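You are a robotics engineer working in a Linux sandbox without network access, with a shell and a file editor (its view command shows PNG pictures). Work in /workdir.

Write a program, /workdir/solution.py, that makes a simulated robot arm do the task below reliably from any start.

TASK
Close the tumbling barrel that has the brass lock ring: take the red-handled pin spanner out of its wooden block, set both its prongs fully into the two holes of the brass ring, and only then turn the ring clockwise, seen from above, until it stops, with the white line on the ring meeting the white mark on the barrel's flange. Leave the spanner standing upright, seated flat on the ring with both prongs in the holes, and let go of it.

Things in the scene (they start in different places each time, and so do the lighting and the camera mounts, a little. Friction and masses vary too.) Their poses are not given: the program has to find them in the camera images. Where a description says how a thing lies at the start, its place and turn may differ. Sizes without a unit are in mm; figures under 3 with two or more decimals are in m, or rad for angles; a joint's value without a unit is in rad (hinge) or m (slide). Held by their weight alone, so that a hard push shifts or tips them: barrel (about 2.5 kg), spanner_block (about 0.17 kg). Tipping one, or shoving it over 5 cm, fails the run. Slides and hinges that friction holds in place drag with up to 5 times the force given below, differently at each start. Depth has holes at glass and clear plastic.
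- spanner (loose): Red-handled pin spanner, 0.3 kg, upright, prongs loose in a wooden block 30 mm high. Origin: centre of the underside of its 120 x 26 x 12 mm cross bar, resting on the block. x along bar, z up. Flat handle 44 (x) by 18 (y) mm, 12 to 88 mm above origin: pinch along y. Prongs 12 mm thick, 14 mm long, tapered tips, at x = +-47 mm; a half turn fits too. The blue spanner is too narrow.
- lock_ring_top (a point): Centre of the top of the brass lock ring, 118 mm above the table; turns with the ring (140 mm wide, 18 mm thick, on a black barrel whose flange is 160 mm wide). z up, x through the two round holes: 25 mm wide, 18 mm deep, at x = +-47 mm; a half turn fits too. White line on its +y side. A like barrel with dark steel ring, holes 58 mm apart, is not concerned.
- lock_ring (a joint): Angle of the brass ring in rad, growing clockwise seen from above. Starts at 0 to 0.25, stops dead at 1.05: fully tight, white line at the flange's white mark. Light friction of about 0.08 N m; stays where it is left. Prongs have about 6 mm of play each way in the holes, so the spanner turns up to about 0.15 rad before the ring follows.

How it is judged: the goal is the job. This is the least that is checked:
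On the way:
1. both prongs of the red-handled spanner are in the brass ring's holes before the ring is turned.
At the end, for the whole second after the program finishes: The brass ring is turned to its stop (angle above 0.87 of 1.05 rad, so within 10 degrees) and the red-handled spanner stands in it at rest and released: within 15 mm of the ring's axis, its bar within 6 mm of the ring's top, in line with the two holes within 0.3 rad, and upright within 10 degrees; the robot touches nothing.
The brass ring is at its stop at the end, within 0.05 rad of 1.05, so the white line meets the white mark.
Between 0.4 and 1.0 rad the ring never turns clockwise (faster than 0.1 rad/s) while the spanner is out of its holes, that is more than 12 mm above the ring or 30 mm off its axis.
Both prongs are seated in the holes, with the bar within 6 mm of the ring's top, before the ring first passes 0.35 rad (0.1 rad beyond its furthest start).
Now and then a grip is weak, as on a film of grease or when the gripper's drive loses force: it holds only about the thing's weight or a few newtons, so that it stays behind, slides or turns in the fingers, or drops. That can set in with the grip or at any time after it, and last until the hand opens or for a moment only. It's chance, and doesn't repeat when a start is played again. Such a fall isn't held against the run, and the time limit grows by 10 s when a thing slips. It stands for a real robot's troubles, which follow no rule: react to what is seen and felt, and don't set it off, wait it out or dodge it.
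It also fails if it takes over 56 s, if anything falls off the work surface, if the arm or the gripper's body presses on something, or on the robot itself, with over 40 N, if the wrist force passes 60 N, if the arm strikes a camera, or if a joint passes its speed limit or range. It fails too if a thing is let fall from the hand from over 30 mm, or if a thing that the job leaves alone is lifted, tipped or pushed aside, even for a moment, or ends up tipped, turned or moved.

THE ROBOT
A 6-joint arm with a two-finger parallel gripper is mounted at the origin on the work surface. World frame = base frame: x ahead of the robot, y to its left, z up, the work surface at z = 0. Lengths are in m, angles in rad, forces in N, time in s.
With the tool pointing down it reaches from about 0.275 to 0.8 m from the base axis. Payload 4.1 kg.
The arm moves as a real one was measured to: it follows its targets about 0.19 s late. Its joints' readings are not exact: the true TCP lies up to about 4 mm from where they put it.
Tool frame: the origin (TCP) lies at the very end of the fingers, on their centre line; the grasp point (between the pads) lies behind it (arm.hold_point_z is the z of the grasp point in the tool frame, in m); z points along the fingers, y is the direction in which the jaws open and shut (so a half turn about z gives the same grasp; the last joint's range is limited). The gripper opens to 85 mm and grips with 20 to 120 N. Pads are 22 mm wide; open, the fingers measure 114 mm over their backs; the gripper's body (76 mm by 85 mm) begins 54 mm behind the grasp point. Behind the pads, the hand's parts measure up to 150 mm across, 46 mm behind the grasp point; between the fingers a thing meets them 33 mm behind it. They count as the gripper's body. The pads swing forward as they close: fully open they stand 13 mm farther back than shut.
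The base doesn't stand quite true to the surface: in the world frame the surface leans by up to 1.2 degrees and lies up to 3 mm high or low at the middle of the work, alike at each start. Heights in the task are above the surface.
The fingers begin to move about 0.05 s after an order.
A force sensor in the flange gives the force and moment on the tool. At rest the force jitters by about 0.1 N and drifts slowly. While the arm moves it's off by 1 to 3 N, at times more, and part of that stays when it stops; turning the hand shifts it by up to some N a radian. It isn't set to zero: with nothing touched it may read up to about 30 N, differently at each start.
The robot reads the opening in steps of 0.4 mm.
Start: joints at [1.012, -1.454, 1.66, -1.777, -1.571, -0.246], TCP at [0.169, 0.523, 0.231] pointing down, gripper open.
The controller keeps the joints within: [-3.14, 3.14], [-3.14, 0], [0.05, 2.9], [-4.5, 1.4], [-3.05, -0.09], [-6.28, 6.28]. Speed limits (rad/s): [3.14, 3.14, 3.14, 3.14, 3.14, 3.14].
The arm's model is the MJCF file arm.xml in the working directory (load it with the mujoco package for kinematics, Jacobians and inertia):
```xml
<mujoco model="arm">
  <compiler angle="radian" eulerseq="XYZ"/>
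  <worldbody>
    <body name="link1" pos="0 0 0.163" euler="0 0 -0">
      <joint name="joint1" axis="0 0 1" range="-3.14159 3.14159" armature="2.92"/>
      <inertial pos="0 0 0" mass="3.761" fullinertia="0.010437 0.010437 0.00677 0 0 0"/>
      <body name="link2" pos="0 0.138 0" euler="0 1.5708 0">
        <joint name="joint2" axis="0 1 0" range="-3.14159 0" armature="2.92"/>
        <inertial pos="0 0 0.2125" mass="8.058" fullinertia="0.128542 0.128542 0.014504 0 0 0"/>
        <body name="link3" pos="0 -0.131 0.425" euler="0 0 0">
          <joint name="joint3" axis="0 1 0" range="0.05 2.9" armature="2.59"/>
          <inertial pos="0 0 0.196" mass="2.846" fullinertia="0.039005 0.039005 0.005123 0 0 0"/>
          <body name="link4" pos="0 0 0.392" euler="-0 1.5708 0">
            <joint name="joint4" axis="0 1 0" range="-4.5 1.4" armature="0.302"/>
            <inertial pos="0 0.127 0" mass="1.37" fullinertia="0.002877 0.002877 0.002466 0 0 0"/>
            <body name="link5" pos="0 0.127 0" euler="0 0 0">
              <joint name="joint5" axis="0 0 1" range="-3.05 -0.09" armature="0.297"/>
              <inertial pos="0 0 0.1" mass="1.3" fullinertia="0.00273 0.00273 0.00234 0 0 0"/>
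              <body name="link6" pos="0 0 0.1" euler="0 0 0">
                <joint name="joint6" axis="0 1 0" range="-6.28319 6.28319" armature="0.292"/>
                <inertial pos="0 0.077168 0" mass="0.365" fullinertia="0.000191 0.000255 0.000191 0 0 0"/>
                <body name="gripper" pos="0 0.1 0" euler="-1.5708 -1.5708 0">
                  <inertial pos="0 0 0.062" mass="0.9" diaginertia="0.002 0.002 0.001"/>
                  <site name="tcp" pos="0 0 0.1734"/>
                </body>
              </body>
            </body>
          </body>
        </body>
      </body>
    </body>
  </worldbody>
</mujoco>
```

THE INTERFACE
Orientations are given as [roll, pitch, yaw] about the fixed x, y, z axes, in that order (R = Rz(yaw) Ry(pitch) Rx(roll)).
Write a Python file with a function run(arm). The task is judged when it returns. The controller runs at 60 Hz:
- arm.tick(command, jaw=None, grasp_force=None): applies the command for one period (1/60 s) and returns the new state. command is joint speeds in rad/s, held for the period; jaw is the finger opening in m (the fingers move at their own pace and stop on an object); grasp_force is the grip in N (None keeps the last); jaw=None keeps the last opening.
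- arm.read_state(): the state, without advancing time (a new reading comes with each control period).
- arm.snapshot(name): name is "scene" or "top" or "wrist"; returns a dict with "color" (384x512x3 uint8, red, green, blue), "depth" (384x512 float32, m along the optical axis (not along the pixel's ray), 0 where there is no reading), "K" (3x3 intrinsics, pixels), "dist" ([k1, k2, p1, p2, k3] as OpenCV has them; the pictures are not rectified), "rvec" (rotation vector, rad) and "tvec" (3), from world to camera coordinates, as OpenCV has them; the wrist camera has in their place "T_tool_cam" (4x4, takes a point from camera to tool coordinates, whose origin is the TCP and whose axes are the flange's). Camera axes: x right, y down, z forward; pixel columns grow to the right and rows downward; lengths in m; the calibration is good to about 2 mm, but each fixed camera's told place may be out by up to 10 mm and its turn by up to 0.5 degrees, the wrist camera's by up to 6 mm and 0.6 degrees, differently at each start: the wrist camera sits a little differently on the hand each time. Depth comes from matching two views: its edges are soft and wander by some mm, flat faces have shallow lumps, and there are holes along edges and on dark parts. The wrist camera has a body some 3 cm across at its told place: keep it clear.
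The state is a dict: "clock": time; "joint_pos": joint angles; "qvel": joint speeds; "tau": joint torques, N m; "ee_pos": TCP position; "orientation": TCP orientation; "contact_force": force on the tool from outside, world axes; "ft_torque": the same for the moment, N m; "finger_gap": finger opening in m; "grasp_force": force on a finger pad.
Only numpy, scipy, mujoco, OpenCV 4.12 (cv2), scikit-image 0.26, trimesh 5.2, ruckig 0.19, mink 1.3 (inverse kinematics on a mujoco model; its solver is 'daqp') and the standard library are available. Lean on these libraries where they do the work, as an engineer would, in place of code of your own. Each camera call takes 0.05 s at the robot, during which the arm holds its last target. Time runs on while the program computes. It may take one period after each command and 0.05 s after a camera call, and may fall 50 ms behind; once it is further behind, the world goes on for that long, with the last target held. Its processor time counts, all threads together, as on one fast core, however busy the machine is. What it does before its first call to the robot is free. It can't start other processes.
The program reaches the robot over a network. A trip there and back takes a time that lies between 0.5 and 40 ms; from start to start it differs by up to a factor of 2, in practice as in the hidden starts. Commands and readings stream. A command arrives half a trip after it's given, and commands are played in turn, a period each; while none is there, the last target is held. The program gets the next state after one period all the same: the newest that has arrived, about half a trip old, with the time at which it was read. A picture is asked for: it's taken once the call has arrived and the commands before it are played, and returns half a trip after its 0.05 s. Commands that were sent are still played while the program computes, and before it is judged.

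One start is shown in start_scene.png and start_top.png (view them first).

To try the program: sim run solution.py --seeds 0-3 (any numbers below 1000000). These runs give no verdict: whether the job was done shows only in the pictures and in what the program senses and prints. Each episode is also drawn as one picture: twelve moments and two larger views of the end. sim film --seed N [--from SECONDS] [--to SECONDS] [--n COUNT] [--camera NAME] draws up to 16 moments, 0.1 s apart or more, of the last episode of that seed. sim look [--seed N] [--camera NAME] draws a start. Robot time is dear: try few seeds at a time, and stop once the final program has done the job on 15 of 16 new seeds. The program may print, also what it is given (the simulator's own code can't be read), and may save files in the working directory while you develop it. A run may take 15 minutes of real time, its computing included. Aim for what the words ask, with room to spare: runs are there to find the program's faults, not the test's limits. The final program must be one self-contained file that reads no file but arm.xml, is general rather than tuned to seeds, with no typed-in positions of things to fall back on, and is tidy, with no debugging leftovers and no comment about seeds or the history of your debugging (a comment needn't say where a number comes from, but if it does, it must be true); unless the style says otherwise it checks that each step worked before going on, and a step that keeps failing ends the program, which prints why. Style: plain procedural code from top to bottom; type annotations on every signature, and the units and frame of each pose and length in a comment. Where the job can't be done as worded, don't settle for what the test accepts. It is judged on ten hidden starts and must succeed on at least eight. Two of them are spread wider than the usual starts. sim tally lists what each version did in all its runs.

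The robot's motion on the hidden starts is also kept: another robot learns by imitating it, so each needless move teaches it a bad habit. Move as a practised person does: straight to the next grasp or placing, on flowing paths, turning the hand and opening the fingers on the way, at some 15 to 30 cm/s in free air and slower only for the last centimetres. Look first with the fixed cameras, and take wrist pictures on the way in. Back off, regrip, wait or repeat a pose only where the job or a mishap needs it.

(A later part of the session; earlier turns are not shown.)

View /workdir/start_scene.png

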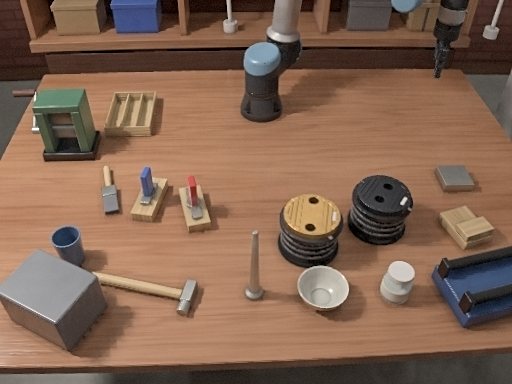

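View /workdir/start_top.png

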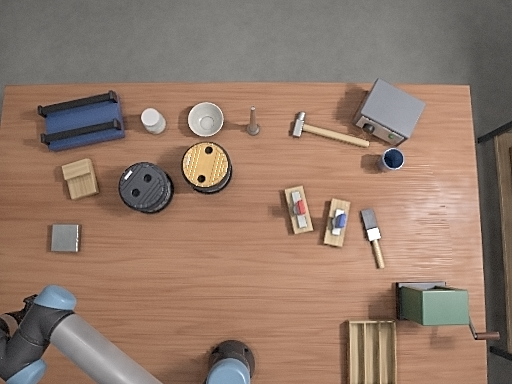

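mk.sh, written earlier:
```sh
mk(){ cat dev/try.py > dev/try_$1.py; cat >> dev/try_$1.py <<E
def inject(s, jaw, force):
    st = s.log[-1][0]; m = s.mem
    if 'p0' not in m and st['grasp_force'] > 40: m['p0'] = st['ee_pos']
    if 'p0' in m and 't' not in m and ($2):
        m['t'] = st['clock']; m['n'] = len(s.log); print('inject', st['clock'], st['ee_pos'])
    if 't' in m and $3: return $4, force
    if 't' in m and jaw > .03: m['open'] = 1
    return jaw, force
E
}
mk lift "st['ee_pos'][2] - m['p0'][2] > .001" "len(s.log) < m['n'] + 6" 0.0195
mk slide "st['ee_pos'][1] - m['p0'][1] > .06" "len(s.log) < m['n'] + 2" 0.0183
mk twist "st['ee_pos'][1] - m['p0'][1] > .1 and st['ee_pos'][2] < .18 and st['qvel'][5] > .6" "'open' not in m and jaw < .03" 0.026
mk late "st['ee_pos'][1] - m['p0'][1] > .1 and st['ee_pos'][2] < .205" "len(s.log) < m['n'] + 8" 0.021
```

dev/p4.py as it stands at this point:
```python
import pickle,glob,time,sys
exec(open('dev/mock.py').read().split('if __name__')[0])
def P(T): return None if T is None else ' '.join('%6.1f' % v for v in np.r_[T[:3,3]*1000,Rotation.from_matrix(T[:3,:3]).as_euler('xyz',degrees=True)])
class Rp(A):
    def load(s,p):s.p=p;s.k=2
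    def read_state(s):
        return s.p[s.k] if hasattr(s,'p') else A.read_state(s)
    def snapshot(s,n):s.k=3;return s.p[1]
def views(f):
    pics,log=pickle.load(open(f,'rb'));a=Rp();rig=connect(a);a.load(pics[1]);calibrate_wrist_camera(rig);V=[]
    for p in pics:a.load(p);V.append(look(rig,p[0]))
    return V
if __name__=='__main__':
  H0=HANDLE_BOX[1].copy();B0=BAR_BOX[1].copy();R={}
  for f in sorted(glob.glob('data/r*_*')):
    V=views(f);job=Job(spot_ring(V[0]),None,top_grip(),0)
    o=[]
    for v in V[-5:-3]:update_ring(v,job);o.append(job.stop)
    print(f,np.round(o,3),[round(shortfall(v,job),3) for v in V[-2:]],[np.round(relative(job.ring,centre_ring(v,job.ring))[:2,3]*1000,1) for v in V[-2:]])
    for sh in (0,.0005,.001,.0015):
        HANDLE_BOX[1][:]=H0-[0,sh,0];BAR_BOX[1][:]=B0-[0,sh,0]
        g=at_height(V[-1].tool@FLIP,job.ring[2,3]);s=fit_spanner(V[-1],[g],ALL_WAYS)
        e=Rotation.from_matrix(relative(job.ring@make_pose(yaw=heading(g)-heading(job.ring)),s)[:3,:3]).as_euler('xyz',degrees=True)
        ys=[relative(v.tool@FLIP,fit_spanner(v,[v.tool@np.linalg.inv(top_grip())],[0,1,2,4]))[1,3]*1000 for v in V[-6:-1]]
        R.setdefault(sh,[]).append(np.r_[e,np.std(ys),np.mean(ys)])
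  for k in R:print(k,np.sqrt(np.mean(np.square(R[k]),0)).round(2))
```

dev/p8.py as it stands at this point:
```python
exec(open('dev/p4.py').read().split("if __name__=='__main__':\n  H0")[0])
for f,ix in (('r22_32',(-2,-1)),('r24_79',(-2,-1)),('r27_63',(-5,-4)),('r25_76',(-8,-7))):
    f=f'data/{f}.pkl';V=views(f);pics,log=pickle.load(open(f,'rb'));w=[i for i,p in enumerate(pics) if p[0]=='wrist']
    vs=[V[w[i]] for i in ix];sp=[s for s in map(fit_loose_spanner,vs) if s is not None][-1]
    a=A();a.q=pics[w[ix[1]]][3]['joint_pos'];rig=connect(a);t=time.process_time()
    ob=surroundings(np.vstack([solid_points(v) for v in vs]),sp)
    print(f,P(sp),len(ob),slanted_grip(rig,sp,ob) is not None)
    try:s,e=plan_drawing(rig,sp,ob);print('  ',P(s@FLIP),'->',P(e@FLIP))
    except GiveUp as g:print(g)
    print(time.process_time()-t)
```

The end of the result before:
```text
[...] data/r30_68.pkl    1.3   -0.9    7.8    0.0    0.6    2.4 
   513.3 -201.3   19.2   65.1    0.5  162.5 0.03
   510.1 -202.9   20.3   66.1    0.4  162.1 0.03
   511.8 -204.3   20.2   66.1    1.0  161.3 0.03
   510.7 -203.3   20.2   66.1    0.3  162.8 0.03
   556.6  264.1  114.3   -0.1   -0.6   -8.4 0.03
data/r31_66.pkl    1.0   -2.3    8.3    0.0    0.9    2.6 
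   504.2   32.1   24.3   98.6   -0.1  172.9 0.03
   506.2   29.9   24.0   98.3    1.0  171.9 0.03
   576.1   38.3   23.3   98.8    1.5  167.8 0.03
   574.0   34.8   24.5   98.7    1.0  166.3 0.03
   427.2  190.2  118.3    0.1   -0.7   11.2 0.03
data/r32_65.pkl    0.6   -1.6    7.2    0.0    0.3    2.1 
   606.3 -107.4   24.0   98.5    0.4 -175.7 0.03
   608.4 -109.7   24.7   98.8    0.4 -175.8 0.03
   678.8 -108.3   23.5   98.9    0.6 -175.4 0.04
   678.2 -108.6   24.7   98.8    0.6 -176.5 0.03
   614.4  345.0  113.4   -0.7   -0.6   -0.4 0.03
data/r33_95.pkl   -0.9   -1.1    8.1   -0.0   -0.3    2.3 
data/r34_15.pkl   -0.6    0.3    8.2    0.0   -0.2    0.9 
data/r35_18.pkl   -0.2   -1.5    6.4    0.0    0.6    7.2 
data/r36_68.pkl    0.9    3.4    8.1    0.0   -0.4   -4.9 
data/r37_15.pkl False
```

```bash
cd /workdir; sh dev/mk.sh; cat dev/try.py dev/inj_drop.py > dev/try_drop.py; sim run dev/try_late.py --seeds 18| grep -v drawn; sim run dev/try_drop.py --seeds 16,19 | grep -v drawn
```

```bash
cd /workdir; wc -l solution.py; awk 'length>120' solution.py; sed -n '1,80p' solution.py; sed -n '/- moving/,/^def grip_from_axes/p' solution.py
```

```bash
cd /workdir; sed -n '/^def approach_again/,$p' solution.py
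```

```text
seed 18: ran (15.76 s, 0.11 s of it while the program computed)
  peaks (forces smoothed over 0.04 s; joint_speed as a share of its limit): {'wrist_N': 10.77, 'joint_speed': 0.25}
  printed:
    inject 7.2167 [0.61965407 0.09795863 0.20497592]
      grip True moved 13.6 0.3 0.6 59.8 -0.0 -0.4 0.0
      seat False 0.0 1.0 17.9 -0.0 0.7 0.1
    The prongs are not fully in the holes; lifting to try again.
      grip True moved 16.5 2.5 0.5 76.1 -0.0 -0.1 0.0
      seat True -0.4 -0.3 0.3 -0.0 0.2 -0.0
    At 9.3 s the spanner is seated, but not held as turning needs.
      seat True -0.1 1.2 0.2 0.7 0.7 -2.6
      short 0.005 True
      short 0.0 True
      seat True 0.3 -0.1 0.4 0.7 0.1 -68.8
    Done: the ring is at its stop and the spanner stands in it.
    data/r38_8.pkl
1 run
seed 16: ran (64.84 s, 4.2 s of it while the program computed)
  peaks (forces smoothed over 0.04 s; joint_speed as a share of its limit): {'wrist_N': 10.21, 'joint_speed': 0.54}
  printed:
    inject 6.2667 [ 0.53107271 -0.04386529  0.21809095]
    At 6.6 s the spanner slipped out of the fingers.
      loose None
      loose 316.2 43.5 23.3 97.4 1.0 87.8
      loose 355.8 100.8 22.5 96.7 0.9 86.6
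      loose 414.3 127.3 23.0 97.4 0.1 85.8
      loose 405.3 196.0 21.4 97.1 0.3 86.2
      loose 342.0 217.0 21.2 97.1 0.6 87.3
      seat True -0.0 -0.0 -2.5 0.0 0.0 180.0
    At 63.4 s the spanner is seated, but not held as turning needs.
    Stopped: 6 attempts went wrong.
    data/r40_60.pkl
seed 19: ran (63.09 s, 5.47 s of it while the program computed)
  peaks (forces smoothed over 0.04 s; joint_speed as a share of its limit): {'wrist_N': 12.52, 'joint_speed': 0.46}
  printed:
    inject 6.7833 [ 0.47708474 -0.19844255  0.21973121]
    At 7.1 s the spanner slipped out of the fingers.
      loose 457.4 -69.1 25.9 98.5 1.1 160.3
      loose 402.0 -21.6 25.5 98.1 0.7 158.2
      loose 394.2 49.2 25.4 98.2 1.5 158.8
      loose 381.4 118.7 24.3 97.9 1.6 159.2
      loose 343.6 182.1 22.6 97.9 0.5 155.6
    Stopped: 6 attempts went wrong.
    data/r39_59.pkl
2 run
```

```text
1118 solution.py
"""Close the barrel with the brass lock ring, using the red-handled pin spanner.

Lengths are in m, angles in rad, forces in N and times in s. A pose is a 4x4 matrix that
takes points from the thing's own frame to the world frame, unless its comment says otherwise.
  tool frame:    origin at the TCP, z along the fingers, y along the jaws' travel
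  spanner frame: origin at the centre of the bar's underside, x along the bar, z up the handle
  ring frame:    origin at the centre of the ring's top, x through the holes, z up
"""
from collections import deque
from dataclasses import dataclass
from typing import Any, Callable

import cv2
import mujoco
import numpy as np
from ruckig import InputParameter, OutputParameter, Result, Ruckig, Synchronization
from scipy.spatial.transform import Rotation

PERIOD = 1 / 60  # s
SNAPSHOT_TIME = 0.05  # s from a picture's being taken to the reading that follows it
TRAVEL_SPEED = 0.28  # m/s
CLIMB_SPEED = 0.22  # m/s
TRAVEL_SPIN = 1.3  # rad/s
JOINT_SPEED = 2.5  # rad/s
MOST_YAW = 4.3  # rad that the tool may be turned either way from the world x axis
GRIP_FORCE = 70.0  # N
JAW_WIDE = 0.085  # m
JAW_ROOM = 0.028  # m that the jaws open beyond the width of the handle
PAD_HALF_WIDTH = 0.011  # m
CLEARANCE = 0.040  # m kept above the barrels and spanners while travelling
LOOKOUT_HEIGHT = 0.27  # m, world z of the TCP when looking for a dropped spanner
TOUCH_FORCE = 4.0  # N
ATTEMPTS = 6

# Balls that cover the hand, the wrist and the wrist camera: x, y, z, radius, m, tool frame.
HAND_BALLS = np.array([
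    [0, 0.041, -0.018, 0.013], [0, -0.041, -0.018, 0.013], [0, 0.046, -0.040, 0.016], [0, -0.046, -0.040, 0.016],
    [0, 0.054, -0.068, 0.022], [0, -0.054, -0.068, 0.022], [0, 0, -0.110, 0.046], [0, 0, -0.160, 0.046],
    [0, 0, -0.215, 0.050], [0, 0, -0.273, 0.060], [0.079, 0, -0.143, 0.026]])

# Spanner, m, spanner frame. Its boxes are given as (centre, half size).
HANDLE_TOP = 0.088
BAR_TOP = 0.012
PRONG_LENGTH = 0.014
GRIP_HEIGHT = 0.046  # of the TCP, when the handle is held from above
HANDLE_BOX = (np.array([0, 0, 0.050]), np.array([0.022, 0.009, 0.038]))
BAR_BOX = (np.array([0, 0, 0.006]), np.array([0.060, 0.013, 0.006]))
PRONGS_BOX = (np.array([0, 0, -0.007]), np.array([0.053, 0.006, 0.007]))
COLLAR_RADIUS = 0.028  # covers the round collar at the foot of the handle
SPANNER_BALLS = np.array([[x, 0, z, 0.010] for x in (-0.013, 0.013) for z in (0.03, 0.055, 0.08)]
                         + [[x, 0, 0.002, 0.012] for x in (-0.05, -0.025, 0, 0.025, 0.05)])  # x, y, z, radius
BLOCK_HEIGHT = 0.030  # m above the table

# Ring, m, ring frame.
RING_HEIGHT = 0.118  # above the table
RING_RADIUS = 0.070
RING_THICKNESS = 0.018
HOLE_OFFSET = 0.047
HOLE_RADIUS = 0.0125
LINE_RADII = (0.054, 0.060)
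MARK_RADII = (0.073, 0.079)
PLAY = 0.138  # rad that the spanner turns from the middle of the holes before the ring follows
LEAST_TURN = 0.80  # rad from the ring's start to its stop
PLAN_STEP = 0.001  # m per pixel in a plan view
PLAN_HALF = 110  # pixels from a plan view's centre to its border
PLAN_SEARCH = 28  # pixels by which the ring may be off a plan view's centre

ALL_WAYS = [0, 1, 2, 3, 4, 5]  # shifts along, then turns about, the spanner's x, y and z
NO_ROLL = [0, 1, 2, 4, 5]  # a spanner on its bar cannot rest rolled over
FLIP = np.diag([1.0, -1.0, -1.0, 1.0])  # a half turn about x: tool pointing down


class Mishap(Exception):
    """A step went wrong, but the hand may be opened and the spanner taken up anew."""


class GiveUp(Exception):
    """The job cannot go on; the message says why."""


# ---------------------------------------------------------------- moving

@dataclass
class Rig:
    """The arm, and what has been commanded of it."""
    arm: Any
    model: mujoco.MjModel
    data: mujoco.MjData
    state: dict  # the newest reading
    joints: np.ndarray  # rad, commanded
    planner: Ruckig
    plan: InputParameter  # commanded tool motion: x, y, z (m), roll, pitch, yaw (rad), world frame
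    jaw: float  # m, commanded opening
    camera_shift: np.ndarray  # m, tool frame: correction to the wrist camera's told place
    loads: deque  # recent upward force (N) and moment about the vertical (N m) on the tool
    least_gap: float = -np.inf  # m: fingers closer than this have lost what they held


def tool_pose(rig: Rig, joints: np.ndarray) -> np.ndarray:
    """Pose of the tool at the given joint angles (rad)."""
    rig.data.qpos[:] = joints
    mujoco.mj_kinematics(rig.model, rig.data)
    pose = np.eye(4)
    pose[:3, :3] = rig.data.site_xmat[0].reshape(3, 3)
    pose[:3, 3] = rig.data.site_xpos[0]
    return pose


def solve_joints(rig: Rig, goal: np.ndarray, joints: np.ndarray) -> np.ndarray:
    """Joint angles (rad) for a tool pose, found from joint angles close by."""
    jacobian = np.zeros((6, 6))
    for _ in range(2):
        pose = tool_pose(rig, joints)
        mujoco.mj_comPos(rig.model, rig.data)
        mujoco.mj_jacSite(rig.model, rig.data, jacobian[:3], jacobian[3:], 0)
        error = np.r_[goal[:3, 3] - pose[:3, 3], Rotation.from_matrix(goal[:3, :3] @ pose[:3, :3].T).as_rotvec()]
        joints = joints + np.linalg.solve(jacobian.T @ jacobian + 1e-5 * np.eye(6), jacobian.T @ error)
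    return joints


def coordinates(pose: np.ndarray, from_yaw: float) -> np.ndarray:
    """x, y, z (m), roll, pitch, yaw (rad) of a tool pose; roll and pitch are 0 when it points down.

    The yaw is the short way round from from_yaw (rad), unless a large turn would wind up the last joint.
    """
    roll, pitch, yaw = Rotation.from_matrix((pose @ FLIP)[:3, :3]).as_euler("xyz")
    turn = wrap(yaw - from_yaw)
    winds_up = abs(turn) > 0.5 and abs(from_yaw + turn) > MOST_YAW
    return np.r_[pose[:3, 3], roll, pitch, yaw if winds_up else from_yaw + turn]


def commanded(rig: Rig) -> np.ndarray:
    """The tool pose last commanded."""
    place = rig.plan.current_position
    return make_pose(place[:3], *place[3:]) @ FLIP


def measured(rig: Rig) -> np.ndarray:
    """The tool pose last read."""
    return tool_pose(rig, rig.state["joint_pos"])


def tick(rig: Rig) -> None:
    """Send one period's command towards the planned pose."""
    joints = solve_joints(rig, commanded(rig), rig.joints)
    speeds = (np.clip(joints, *rig.model.jnt_range.T) - rig.joints) / PERIOD
    speeds /= max(1.0, abs(speeds).max() / JOINT_SPEED)
    rig.joints = rig.joints + speeds * PERIOD
    rig.state = rig.arm.tick(speeds, jaw=rig.jaw, grasp_force=GRIP_FORCE)
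    rig.loads.append((rig.state["contact_force"][2], rig.state["ft_torque"][2]))
    if rig.state["finger_gap"] < rig.least_gap:
        raise Mishap("the spanner slipped out of the fingers")


def load_rise(rig: Rig) -> np.ndarray:
    """Recent growth of the upward force (N) and the moment about the vertical (N m); free of slow drift."""
    loads = np.array(rig.loads)
    return loads[-2:].min(axis=0) - np.median(loads[:12], axis=0)


def halt(rig: Rig) -> None:
    """Stop a slow or downward motion where the arm is, taking back the lead that the commands have over it."""
    rig.plan.current_position = coordinates(measured(rig), rig.plan.current_position[5])
    rig.plan.current_velocity = rig.plan.current_acceleration = [0.0] * 6
    tick(rig)


def wait(rig: Rig, duration: float, until: Callable[[], bool] = lambda: False) -> bool:
    """Hold the commanded pose for a time (s); True if until() ended the wait."""
    for _ in range(round(duration / PERIOD)):
        tick(rig)
        if until():
            return True
    return False


def move(rig: Rig, goal: np.ndarray, speed: float = TRAVEL_SPEED, spin: float = TRAVEL_SPIN,
         until: Callable[[], bool] = lambda: False, sink: float = 0.0) -> bool:
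    """Steer the tool to a pose, going on smoothly from its present motion; True if until() cut it short.

    speed (m/s) and spin (rad/s) are limits; the tool arrives moving down at sink (m/s).
    """
    plan, step = rig.plan, OutputParameter(6)
    target = coordinates(goal, plan.current_position[5])
    way = abs(target[:2] - plan.current_position[:2]) + 1e-9
    level_speed = speed * way.max() / np.linalg.norm(way)
    plan.target_position = target
    plan.target_velocity = [0, 0, -sink, 0, 0, 0]
    plan.max_velocity = [level_speed, level_speed, min(speed, CLIMB_SPEED), spin, spin, spin]
    rig.planner.reset()
    result = Result.Working
    while result == Result.Working:
        if until():
            return True
        result = rig.planner.update(plan, step)
        step.pass_to_input(plan)
        tick(rig)
    return False


def brake(rig: Rig) -> None:
    """Come smoothly to rest, but at once if the tool is on its way down."""
    if rig.plan.current_velocity[2] < -0.005:
        halt(rig)
    place = np.array(rig.plan.current_position) + 0.22 * np.array(rig.plan.current_velocity)
    move(rig, make_pose(place[:3], *place[3:]) @ FLIP)


def touch_down(rig: Rig, goal: np.ndarray, lead: float, beyond: float, speed: float = 0.12) -> bool:
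    """Lower the tool at a speed (m/s), slowly from lead (m) above a pose to beyond (m) below it; True on a touch."""
    def touched() -> bool:
        return load_rise(rig)[0] > TOUCH_FORCE

    felt = (move(rig, raised(goal, lead), speed=speed, sink=0.022, until=touched)
            or move(rig, raised(goal, 0.002), speed=0.022, sink=0.01, until=touched)
            or move(rig, raised(goal, -beyond), speed=0.01, until=touched)
            or wait(rig, 0.25, until=touched))
    halt(rig)
    return felt


def glide_in(rig: Rig, goal: np.ndarray) -> None:
    """Steer to a pose until the arm itself is nearly over it, and so slow enough for a sharp picture."""
    def nearly_over() -> bool:
        return np.linalg.norm((measured(rig) - goal)[:2, 3]) < 0.012

    if not move(rig, goal, until=nearly_over):
        wait(rig, 0.4, until=nearly_over)


def joints_for(rig: Rig, goal: np.ndarray) -> np.ndarray | None:
    """Joint angles (rad) at a tool pose; None unless the arm gets there with room to spare."""
    start = np.array(rig.plan.current_position)
    joints = rig.joints
    for place in np.linspace(start, coordinates(goal, start[5]), 12):
        joints = solve_joints(rig, make_pose(place[:3], *place[3:]) @ FLIP, joints)
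    low, high = rig.model.jnt_range.T
    arrived = np.allclose(tool_pose(rig, joints), goal, atol=0.002)
    wrist = rig.data.body("link4").xpos
    roomy = np.all((joints > low + 0.15) & (joints < high - 0.15)) and np.hypot(*wrist[:2]) > 0.22 and wrist[2] > 0.16
    return joints if arrived and roomy else None


def connect(arm: Any) -> Rig:
    """Set up the kinematics and the motion planner at the arm's present pose."""
    model = mujoco.MjModel.from_xml_path("arm.xml")
    plan = InputParameter(6)
    plan.max_acceleration = [0.8, 0.8, 0.8, 4.0, 4.0, 4.0]
    plan.max_jerk = [6.0, 6.0, 6.0, 30.0, 30.0, 30.0]
    plan.per_dof_synchronization = [Synchronization.Time] * 2 + [Synchronization.No] + [Synchronization.Time] * 3
    state = arm.read_state()
    rig = Rig(arm, model, mujoco.MjData(model), state, np.array(state["joint_pos"]), Ruckig(6, PERIOD), plan,
              JAW_WIDE, np.zeros(3), deque(maxlen=24))
    plan.current_position = coordinates(measured(rig), 0.0)
    return rig


def look(rig: Rig, name: str = "wrist") -> View:
    """Take a picture; the arm may be moving."""
    before = rig.arm.read_state()
    shot = rig.arm.snapshot(name)
    rig.state = after = rig.arm.read_state()
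    share = min(1.0, SNAPSHOT_TIME / max(after["clock"] - before["clock"], 1e-6))
    tool = tool_pose(rig, share * np.array(before["joint_pos"]) + (1 - share) * np.array(after["joint_pos"]))
    if name == "wrist":
        camera = tool @ make_pose(rig.camera_shift) @ shot["T_tool_cam"]
    else:
        from_world = np.eye(4)
        from_world[:3, :3] = cv2.Rodrigues(np.array(shot["rvec"]))[0]
        from_world[:3, 3] = shot["tvec"]
        camera = np.linalg.inv(from_world)
    return make_view(shot, camera, tool, before["finger_gap"])


def calibrate_wrist_camera(rig: Rig) -> None:
    """Correct the wrist camera's place so that it sees the open fingertips where they are."""
    view = look(rig)
    points = apply(np.linalg.inv(view.tool), view.points[::2, ::2].reshape(-1, 3))
    tips = points[(abs(points[:, 2] + 0.018) < 0.022) & (abs(points[:, 0]) < 0.03)]
    left, right = tips[tips[:, 1] > 0.02], tips[tips[:, 1] < -0.02]
    if min(len(left), len(right)) > 50:
        middle = (np.percentile(left[:, 1], 15) + np.percentile(right[:, 1], 85)) / 2
        rig.camera_shift = np.array([PAD_HALF_WIDTH - np.percentile(tips[:, 0], 90), -middle, 0])


def distance_to(rig: Rig, goal: np.ndarray) -> float:
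    """Level distance (m) from the commanded tool pose to a pose."""
    return float(np.linalg.norm(goal[:2, 3] - rig.plan.current_position[:2]))


# ---------------------------------------------------------------- the job

@dataclass
class Job:
    """What is known of the things."""
    ring: np.ndarray  # pose, as last seen before turning
    spanner: np.ndarray  # pose, as last seen standing or lying
    grip: np.ndarray  # pose of the tool in the spanner frame
    stop: float  # rad, world frame: direction of the white line at the stop, or the least turn that may reach it
    tall: np.ndarray  # m, world frame: points of things that are taller than the barrels
    mark_seen: bool = False


def top_grip() -> np.ndarray:
    """Pose of the tool in the spanner frame for pinching the flat of the handle from above."""
    return make_pose([0, 0, GRIP_HEIGHT]) @ FLIP


def pinch_axis(grip: np.ndarray) -> int:
    """The spanner axis (0: x, 1: y) along which the jaws close; grip is the tool's pose in the spanner frame."""
    return int(abs(grip[:2, 1]).argmax())


def pinch_width(grip: np.ndarray) -> float:
    """Width (m) of the handle between the jaws; grip is the tool's pose in the spanner frame."""
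    return 2 * HANDLE_BOX[1][pinch_axis(grip)]


def is_from_above(grip: np.ndarray) -> bool:
    """Whether a tool pose in the spanner frame is close to the grip from above, as turning needs."""
    return np.linalg.norm(grip[:3, 3] - top_grip()[:3, 3]) < 0.012 and lean(grip @ FLIP) < 0.08


def is_slanted(grip: np.ndarray) -> bool:
    """Whether a tool pose in the spanner frame is the grip for a fallen spanner."""
    return lean(grip @ FLIP) > 0.6


def has_fallen(spanner: np.ndarray) -> bool:
    """Whether the spanner at a pose lies rather than stands."""
    return lean(spanner) > 0.6


def is_seated(ring: np.ndarray, spanner: np.ndarray, tolerance: float = 0.004) -> bool:
    """Whether the spanner stands flat on the ring, within tolerance (m), and so has both prongs in the holes."""
    seat = relative(ring, spanner)
    return np.hypot(*seat[:2, 3]) < 0.012 and abs(seat[2, 3]) < tolerance and lean(seat) < 0.12


def safe_height(rig: Rig, job: Job, goal: np.ndarray) -> float:
    """World z (m) that is well above everything beside the straight way to a pose."""
    way = np.linspace(rig.plan.current_position[:2], goal[:2, 3], 30)
    beside = np.linalg.norm(job.tall[:, None, :2] - way, axis=2).min(axis=1) < 0.085
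    return job.tall[beside, 2].max(initial=job.ring[2, 3]) + CLEARANCE


def headroom(obstacles: np.ndarray, pose: np.ndarray, balls: np.ndarray = HAND_BALLS) -> float:
    """Least height (m) of a thing's balls, at its pose, over the obstacle points (m, world frame) beneath them."""
    least = np.inf
    for centre, radius in zip(apply(pose, balls[:, :3]), balls[:, 3]):
        aside = np.sum((obstacles[:, :2] - centre[:2]) ** 2, axis=1)
        beneath = aside < radius ** 2
        room = centre[2] - np.sqrt(radius ** 2 - aside[beneath]) - obstacles[beneath, 2]
        if len(room) > 3:
            least = min(least, np.partition(room, 3)[3])
    return least


def survey(rig: Rig) -> Job:
    """Find the brass ring, the red spanner and any tall things with the fixed cameras."""
    view = look(rig, "top")
    ring, spanner, tall = spot_ring(view), spot_spanner(view), spot_tall_things(view)
    if ring is None or spanner is None:
        view = look(rig, "scene")
        ring = spot_ring(view) if ring is None else ring
        spanner = spot_spanner(view) if spanner is None else spanner
    if ring is None or spanner is None:
        raise GiveUp(f"the fixed cameras show no {'brass ring' if ring is None else 'red spanner'}")
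    spanner = facing(spanner, heading(ring))
    turned = spanner @ make_pose(yaw=np.pi)
    if headroom(tall, spanner @ top_grip()) < 0.01 < headroom(tall, turned @ top_grip()):
        spanner = turned  # puts the wrist camera on the free side
    return Job(ring, spanner, top_grip(), heading(ring) + np.pi / 2 - LEAST_TURN, tall)


def approach_block(rig: Rig, job: Job) -> None:
    """Travel to the spanner in its block, and find it exactly with the wrist camera on the way in."""
    rig.jaw = pinch_width(job.grip) + JAW_ROOM
    over = at_height(job.spanner @ job.grip, safe_height(rig, job, job.spanner) + 0.005)
    move(rig, raised(over, 0.04), until=lambda: distance_to(rig, over) < 0.12)
    move(rig, over, until=lambda: distance_to(rig, over) < 0.03)
    glide_in(rig, at_height(over, BLOCK_HEIGHT + HANDLE_TOP + 0.025))
    shifts = np.linspace(-0.024, 0.024, 5)  # m: the fixed cameras' estimate may be this far out
    guesses = [job.spanner @ make_pose([x, y, z]) for x in shifts[::2] for y in shifts for z in (-0.008, 0.008)]
    for _ in range(2):
        spanner = fit_spanner(look(rig), guesses, [0, 1, 2, 5])
        if spanner is not None:
            job.spanner = spanner
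            return
        wait(rig, 0.2)
    raise Mishap("the wrist camera did not find the spanner in its block")


def grip_from_axes(position: np.ndarray, x: np.ndarray, z: np.ndarray) -> np.ndarray:
```

```text
def approach_again(rig: Rig, job: Job) -> None:
    """After a mishap: open the hand, find the spanner, choose a grip and bring the hand above it."""
    rig.least_gap, rig.jaw = -np.inf, pinch_width(job.grip) + JAW_ROOM
    brake(rig)
    wait(rig, 1.0, until=lambda: rig.state["finger_gap"] > rig.jaw - 0.003)
    view = look(rig)
    spanner = fit_spanner(view, [job.spanner @ make_pose(yaw=yaw) for yaw in np.linspace(-1.5, 1.5, 11)], NO_ROLL)
    in_line = (spanner is not None and lean(spanner) < 0.12 and lean(view.tool @ FLIP) < 0.3
               and distance_to(rig, spanner) < 0.015)
    grip = top_grip()
    if not in_line:
        view, spanner, obstacles = search(rig)
        if distance_to(rig, job.ring) < 0.15:
            update_ring(view, job)
        if has_fallen(spanner) and (grip := slanted_grip(rig, spanner, obstacles)) is None:
            draw_clear(rig, job, spanner, obstacles)
            raise Mishap("the spanner lay hemmed in and had to be drawn clear first")
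    if not has_fallen(spanner):
        spanner = facing(spanner, heading(view.tool if in_line else job.ring))
    job.spanner = make_pose(spanner[:3, 3], yaw=heading(spanner)) if lean(spanner) < 0.12 else spanner
    job.grip, rig.jaw = grip, pinch_width(grip) + JAW_ROOM
    if not in_line:
        goal = job.spanner @ job.grip
        move(rig, at_height(goal, max(goal[2, 3] + 0.06, safe_height(rig, job, goal) + 0.02)))


def reach_down(rig: Rig, goal: np.ndarray) -> None:
    """Lower the open fingers to a tool pose just above the table."""
    if touch_down(rig, goal, lead=0.010, beyond=0.002):
        move(rig, raised(commanded(rig), 0.005))  # room for the pads to swing forward


def close_fingers(rig: Rig) -> bool:
    """Close the fingers; True if they hold something firmly."""
    rig.jaw = 0.0
    firm = wait(rig, 0.8, until=lambda: rig.state["grasp_force"] > 0.6 * GRIP_FORCE)
    wait(rig, 0.05)
    return firm and rig.state["finger_gap"] > BAR_TOP / 2


def grasp(rig: Rig, job: Job) -> None:
    """Go down around the handle and close on it."""
    goal = job.spanner @ job.grip
    if has_fallen(job.spanner):
        reach_down(rig, goal)
    else:
        move(rig, goal, speed=0.18)
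    if not close_fingers(rig):
        raise Mishap("the grip did not become firm")
    if abs(rig.state["finger_gap"] - pinch_width(job.grip)) > 0.004:
        raise Mishap("the fingers did not close flat on the handle")
    rig.least_gap = rig.state["finger_gap"] - 0.004


def release(rig: Rig, job: Job) -> None:
    """Open the fingers until they are free of the handle."""
    rig.least_gap, rig.jaw = -np.inf, pinch_width(job.grip) + JAW_ROOM
    wait(rig, 1.0, until=lambda: rig.state["finger_gap"] > pinch_width(job.grip) + 0.004)


def update_grip(view: View, job: Job) -> bool:
    """Measure how the spanner sits in the fingers; False if it is not seen there."""
    expected = view.tool @ np.linalg.inv(job.grip)
    pads = view.tool @ make_pose([0, 0, -0.015])
    guesses = [make_pose([0, 0, -slide]) @ pads @ make_pose(pitch=swing) @ relative(pads, expected)
               for swing in (0, 0.25, -0.25, 0.5, -0.5, 0.8, -0.8) for slide in (0, 0.012, 0.024, 0.036)]
    free = [0, 1, 2, 4] if pinch_axis(job.grip) == 1 else [1, 2, 3]
    spanner = fit_spanner(view, guesses, free, need_bar=not is_slanted(job.grip))
    if spanner is not None:
        job.grip = relative(spanner, view.tool)
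    return spanner is not None


def update_ring(view: View, job: Job) -> bool:
    """Measure the ring's pose and the mark in a wrist view; False if the ring is not in it."""
    ring = level_ring(view, job.ring)
    ring = None if ring is None else centre_ring(view, ring)
    if ring is None:
        return False
    by_holes = find_holes(view, ring)
    job.ring = ring if by_holes is None else facing(by_holes, heading(ring))
    mark = find_mark(view, job.ring, (np.pi / 2 - 1.12, np.pi / 2 - LEAST_TURN + 0.07))
    if mark is not None:
        job.stop, job.mark_seen = heading(job.ring) + mark, True
    return True


def carry_height(rig: Rig, job: Job) -> float:
    """World z (m) of the TCP at which the prongs pass well above everything on the way to the ring."""
    return safe_height(rig, job, job.ring) + PRONG_LENGTH + job.grip[2, 3]


def lift(rig: Rig, job: Job) -> None:
    """Draw the spanner straight up; if it slides in the fingers, stand it back where it was."""
    start = commanded(rig)
    standing = lean(job.spanner) < 0.1
    up = at_height(start, max(carry_height(rig, job), start[2, 3] + 0.05))
    move(rig, up, until=lambda: measured(rig)[2, 3] > start[2, 3] + 0.015)
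    update_grip(look(rig), job)
    if standing and (job.grip[2, 3] > GRIP_HEIGHT + 0.008 or lean(job.grip @ FLIP) > 0.15):
        brake(rig)
        wait(rig, 0.2)
        update_grip(look(rig), job)
        touch_down(rig, job.spanner @ job.grip, lead=0.006, beyond=0.003, speed=0.04)
        raise Mishap("the spanner slid in the fingers as it was lifted")
    move(rig, up, until=lambda: commanded(rig)[2, 3] > up[2, 3] - 0.04)


def fly_over(rig: Rig, job: Job, goal: np.ndarray, within: float) -> None:
    """Carry the spanner until the tool is all but over a pose: within a level distance (m), and turned to match."""
    over = at_height(goal, carry_height(rig, job))
    angles = coordinates(over, rig.plan.current_position[5])[3:]
    move(rig, over, until=lambda: (distance_to(rig, over) < within and commanded(rig)[2, 3] > over[2, 3] - 0.02
                                   and abs(angles - rig.plan.current_position[3:]).max() < 8 * within))


def choose_half_turn(rig: Rig, job: Job) -> np.ndarray:
    """Of the seated spanner's two poses in the ring frame, the one that suits the arm with a slanted grip."""
    options = [(joints[4], yaw) for yaw in (0.0, np.pi)
               if (joints := joints_for(rig, job.ring @ make_pose(yaw=yaw) @ job.grip)) is not None]
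    if not options:
        raise GiveUp("the arm cannot reach the ring with the spanner held this way")
    return make_pose(yaw=max(options)[1])  # the hand points away from the forearm


def carry_and_seat(rig: Rig, job: Job) -> None:
    """Take the spanner to the ring, looking on the way in, and lower its prongs into the holes."""
    slanted = is_slanted(job.grip)
    if slanted:  # a slanted hand hides the ring, so it is seen from short of it with the tool still upright
        seat = choose_half_turn(rig, job)
        upright = make_pose(job.ring[:3, 3], yaw=heading(job.ring @ seat @ job.grip)) @ FLIP
        fly_over(rig, job, upright @ make_pose([-0.08, 0, 0]), within=0.003)
    else:
        seat = np.eye(4)
        fly_over(rig, job, job.ring @ job.grip, within=0.08)
    view = look(rig)
    update_grip(view, job)
    ring_seen = update_ring(view, job)
    for aside in (0.0, 0.006, -0.006, 0.0) if slanted else (0.0,) * 4:  # m, across the holes
        fly_over(rig, job, job.ring @ seat @ job.grip, within=0.003 if slanted else 0.03)
        glide_in(rig, raised(job.ring @ seat @ job.grip, PRONG_LENGTH + 0.022))
        view = look(rig)
        update_grip(view, job)
        if not slanted:
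            ring_seen = update_ring(view, job) or ring_seen
        if not ring_seen:
            raise GiveUp("the wrist camera does not show the ring")
        job.spanner = job.ring @ seat @ make_pose([0, aside, 0])
        goal = job.spanner @ job.grip
        if distance_to(rig, goal) > 0.012:
            fly_over(rig, job, goal, within=0.003)
        touch_down(rig, goal, lead=PRONG_LENGTH + (0.008 if slanted else 0.003), beyond=0.007)
        view = look(rig)
        if not slanted:
            update_ring(view, job)
        if update_grip(view, job) and is_seated(job.ring, view.tool @ np.linalg.inv(job.grip),
                                                tolerance=0.007 if slanted else 0.004):
            return
        print("The prongs are not fully in the holes; lifting to try again.")
        move(rig, raised(commanded(rig), 0.02))
    raise GiveUp("the prongs would not go into the holes")


def shortfall(view: View, job: Job) -> float | None:
    """Angle (rad) that the white line has still to turn; None if it is not in view near the stop."""
    ring = centre_ring(view, job.ring)
    stop = wrap(job.stop - heading(job.ring))
    line = None if ring is None else find_line(view, ring, (stop - 0.6, stop + 0.6))
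    return None if line is None else line - stop


def turn_ring(rig: Rig, job: Job) -> None:
    """Turn the seated spanner clockwise about the ring's axis until the stop is felt and the line is at the mark."""
    start = commanded(rig)
    bar = start @ np.linalg.inv(job.grip)
    to_stop = wrap(heading(bar) - (job.stop - np.pi / 2 - PLAY) - 0.6, np.pi) + 0.6  # rad, clockwise
    furthest = to_stop + (0.12 if job.mark_seen else 0.37)
    centred = make_pose([*(job.ring - bar)[:2, 3], 0]) @ start
    end = job.ring @ make_pose(yaw=-furthest) @ relative(job.ring, centred)

    def turned(tool: np.ndarray) -> float:
        return wrap(heading(start) - heading(tool))

    def blocked(rise: float) -> bool:
        if rig.state["finger_gap"] > pinch_width(job.grip) + 0.003:
            halt(rig)
            raise Mishap("the handle twisted the fingers open")
        return load_rise(rig)[1] > (rise if turned(measured(rig)) > to_stop - 0.12 else 0.6)

    move(rig, end, spin=0.8, until=lambda: blocked(0.6) or turned(commanded(rig)) > to_stop - 0.22)
    # Taking up the play a second time must not pass for the stop, so a second push is firmer.
    for rise in (0.2, 0.5):
        felt = move(rig, end, spin=0.14, until=lambda: blocked(rise)) or wait(rig, 0.3, until=lambda: blocked(rise))
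        halt(rig)
        left = shortfall(look(rig), job)
        at_mark = felt if left is None else left < (0.03 if felt else 0.005)
        if at_mark:
            return
    raise Mishap("the ring did not reach its stop")


def let_go(rig: Rig, job: Job) -> None:
    """Release the spanner, rise clear of it and check the result."""
    release(rig, job)
    job.spanner = measured(rig) @ np.linalg.inv(job.grip)
    move(rig, raised(commanded(rig), HANDLE_TOP - GRIP_HEIGHT + 0.03))
    for _ in range(2):
        view = look(rig)
        spanner = fit_spanner(view, [job.spanner], NO_ROLL)
        left = shortfall(view, job)
        if spanner is not None and is_seated(job.ring, spanner) and (left is None or left < 0.045):
            return
    raise Mishap("after letting go, the spanner is not seated or the line is short of the mark")


def close_barrel(rig: Rig) -> None:
    """Do the job, taking the spanner up anew after each mishap."""
    job = survey(rig)
    calibrate_wrist_camera(rig)
    for attempt in range(ATTEMPTS):
        try:
            if attempt == 0:
                approach_block(rig, job)
            else:
                approach_again(rig, job)
            grasp(rig, job)
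            if not is_seated(job.ring, job.spanner):
                lift(rig, job)
                carry_and_seat(rig, job)
                if not is_from_above(job.grip):
                    raise Mishap("the spanner is seated, but not held as turning needs")
            turn_ring(rig, job)
            let_go(rig, job)
            return
        except Mishap as mishap:
            print(f"At {rig.state['clock']:.1f} s {mishap}.")
    raise GiveUp(f"{ATTEMPTS} attempts went wrong")


def run(arm: Any) -> None:
    """Entry point."""
    rig = connect(arm)
    try:
        close_barrel(rig)
        print("Done: the ring is at its stop and the spanner stands in it.")
    except GiveUp as reason:
        print(f"Stopped: {reason}.")
```

```bash
cd /workdir; grep '^def ' solution.py | cut -d'(' -f1 | sort | uniq -d; grep -c '^def ' solution.py; cat > dev/p12.py <<'E'
exec(open('dev/p4.py').read().split("if __name__=='__main__':\n  H0")[0])
ims=[]
for f in sys.argv[1:]:
  f=f'data/{f}.pkl';V=views(f);pics,log=pickle.load(open(f,'rb'));k=0
  for v,p in zip(V,pics):
    if p[0]!='wrist' or v.tool[2,3]<.26 or v.gap<.04:continue
    sp=fit_loose_spanner(v)
    if sp is None or abs(wrap(np.arctan2(sp[1,2],sp[0,2])-heading(v.tool)))>.5 or k>=4:continue
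    k+=1;ims.append(v.color[...,::-1])
    a=A();a.q=p[3]['joint_pos'];rig=connect(a);ob=surroundings(solid_points(v),sp);up=upper_side(sp);al=np.eye(3)[2]
    print(P(sp),round(p[3]['clock'],1))
    for s in np.radians([45,60,76]):
        g=sp@grip_from_axes(.055*al-.003*up,np.sin(s)*al-np.cos(s)*up,-np.cos(s)*al-np.sin(s)*up)
        print('   ',np.round([headroom(ob,g,b[None])*1000 for b in HAND_BALLS]),joints_for(rig,g) is not None)
cv2.imwrite('m.png',np.vstack([np.hstack(ims[:4]),np.hstack(ims[4:8])]))
E
python dev/p12.py r40_60 r39_59
```

View /workdir/m.png

```text
88
 316.2   43.5   23.3   97.4    1.0   87.8 9.2
    [  10.   11.   21.   21.   30.   31.  -49.  -57.  -28.   12. -109.] True
    [ 13.  14.  29.  28.  44.  44.  52.  -9.  12.  47. -69.] True
    [ 17.  17.  34.  34.  53.  53.  68. 114.  98.  96. -28.] True
 350.2  100.4   22.6   97.5    1.2   87.1 20.2
    [  12.   10.   21.   20.   32.   31.  -64.  -53.  -28.   -0. -110.] True
    [ 15.  13.  29.  28.  44.  44.  53. -13.  15.  48. -67.] True
    [ 17.  16.  35.  33.  54.  53.  68. 114.  81.  96. -23.] True
 414.5  124.1   22.3   97.0    1.1   86.5 30.8
    [ 12.  11.  21.  21. -87.  31. -74. -44.   7. 118.  10.] True
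    [ 15.  14.  28.  28. -71.  44. -48. -15.  26.  71.  52.] True
    [ 18.  16.  34.  34. -37.  53.   2.  23.  58.  96.   8.] True
 402.5  194.3   21.7   97.4    1.2   85.9 42.1
    [ 11.  11.  21.  22.  32. -87. -74. -45.  -0. 117.  10.] True
    [ 14.  14.  28.  27.  44. -68. -43. -16.  22.  64.  50.] True
    [17. 16. 34. 34. 53. 53.  3. 25. 54. 92. -1.] True
 457.4  -67.8   26.3   98.4    1.0  159.8 10.4
    [  10.   11.   19.   20.   31.   31.  -78.  -57.  -27.   -0. -109.] True
    [ 14.  14.  27.  28.  43.  44. -32. -23.  12.  48. -68.] True
    [ 16.  16.  33.  33.  53.  53.  68.  49.  55.  88. -29.] True
 406.2  -21.7   25.3   98.1    0.8  159.5 22.1
    [  11.   11.   21.   21.   31.   31.  -68.  -53.  -24.   10. -106.] True
    [ 14.  13.  28.  29.  44.  43. -15. -14.  15.  52. -65.] True
    [ 16.  17.  34.  34.  53.  53.  69. 115.  66.  96. -23.] True
 393.9   50.1   24.5   98.4    0.2  159.9 32.8
    [  10.   11.   19.   21.  -86.   31.  -40.  -12.  -28.   -1. -103.] True
    [ 14.  15.  27.  29. -71.  44. -14.  19.  42.  49. -42.] True
    [ 16.  17.  34.  34. -41.  54.  68. 113.  84. 115.  87.] True
 379.4  120.4   23.2   97.9    0.7  157.5 43.7
    [  11.   11.   19.   20.  -53.   31.  -65.  -56.  -27.    0. -110.] True
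    [ 14.  14.  28.  28. -41.  44.  53. -16.  13.  48. -68.] True
    [ 16.  17.  33.  34.  51.  53.  68. 114.  74.  93. -29.] True
```

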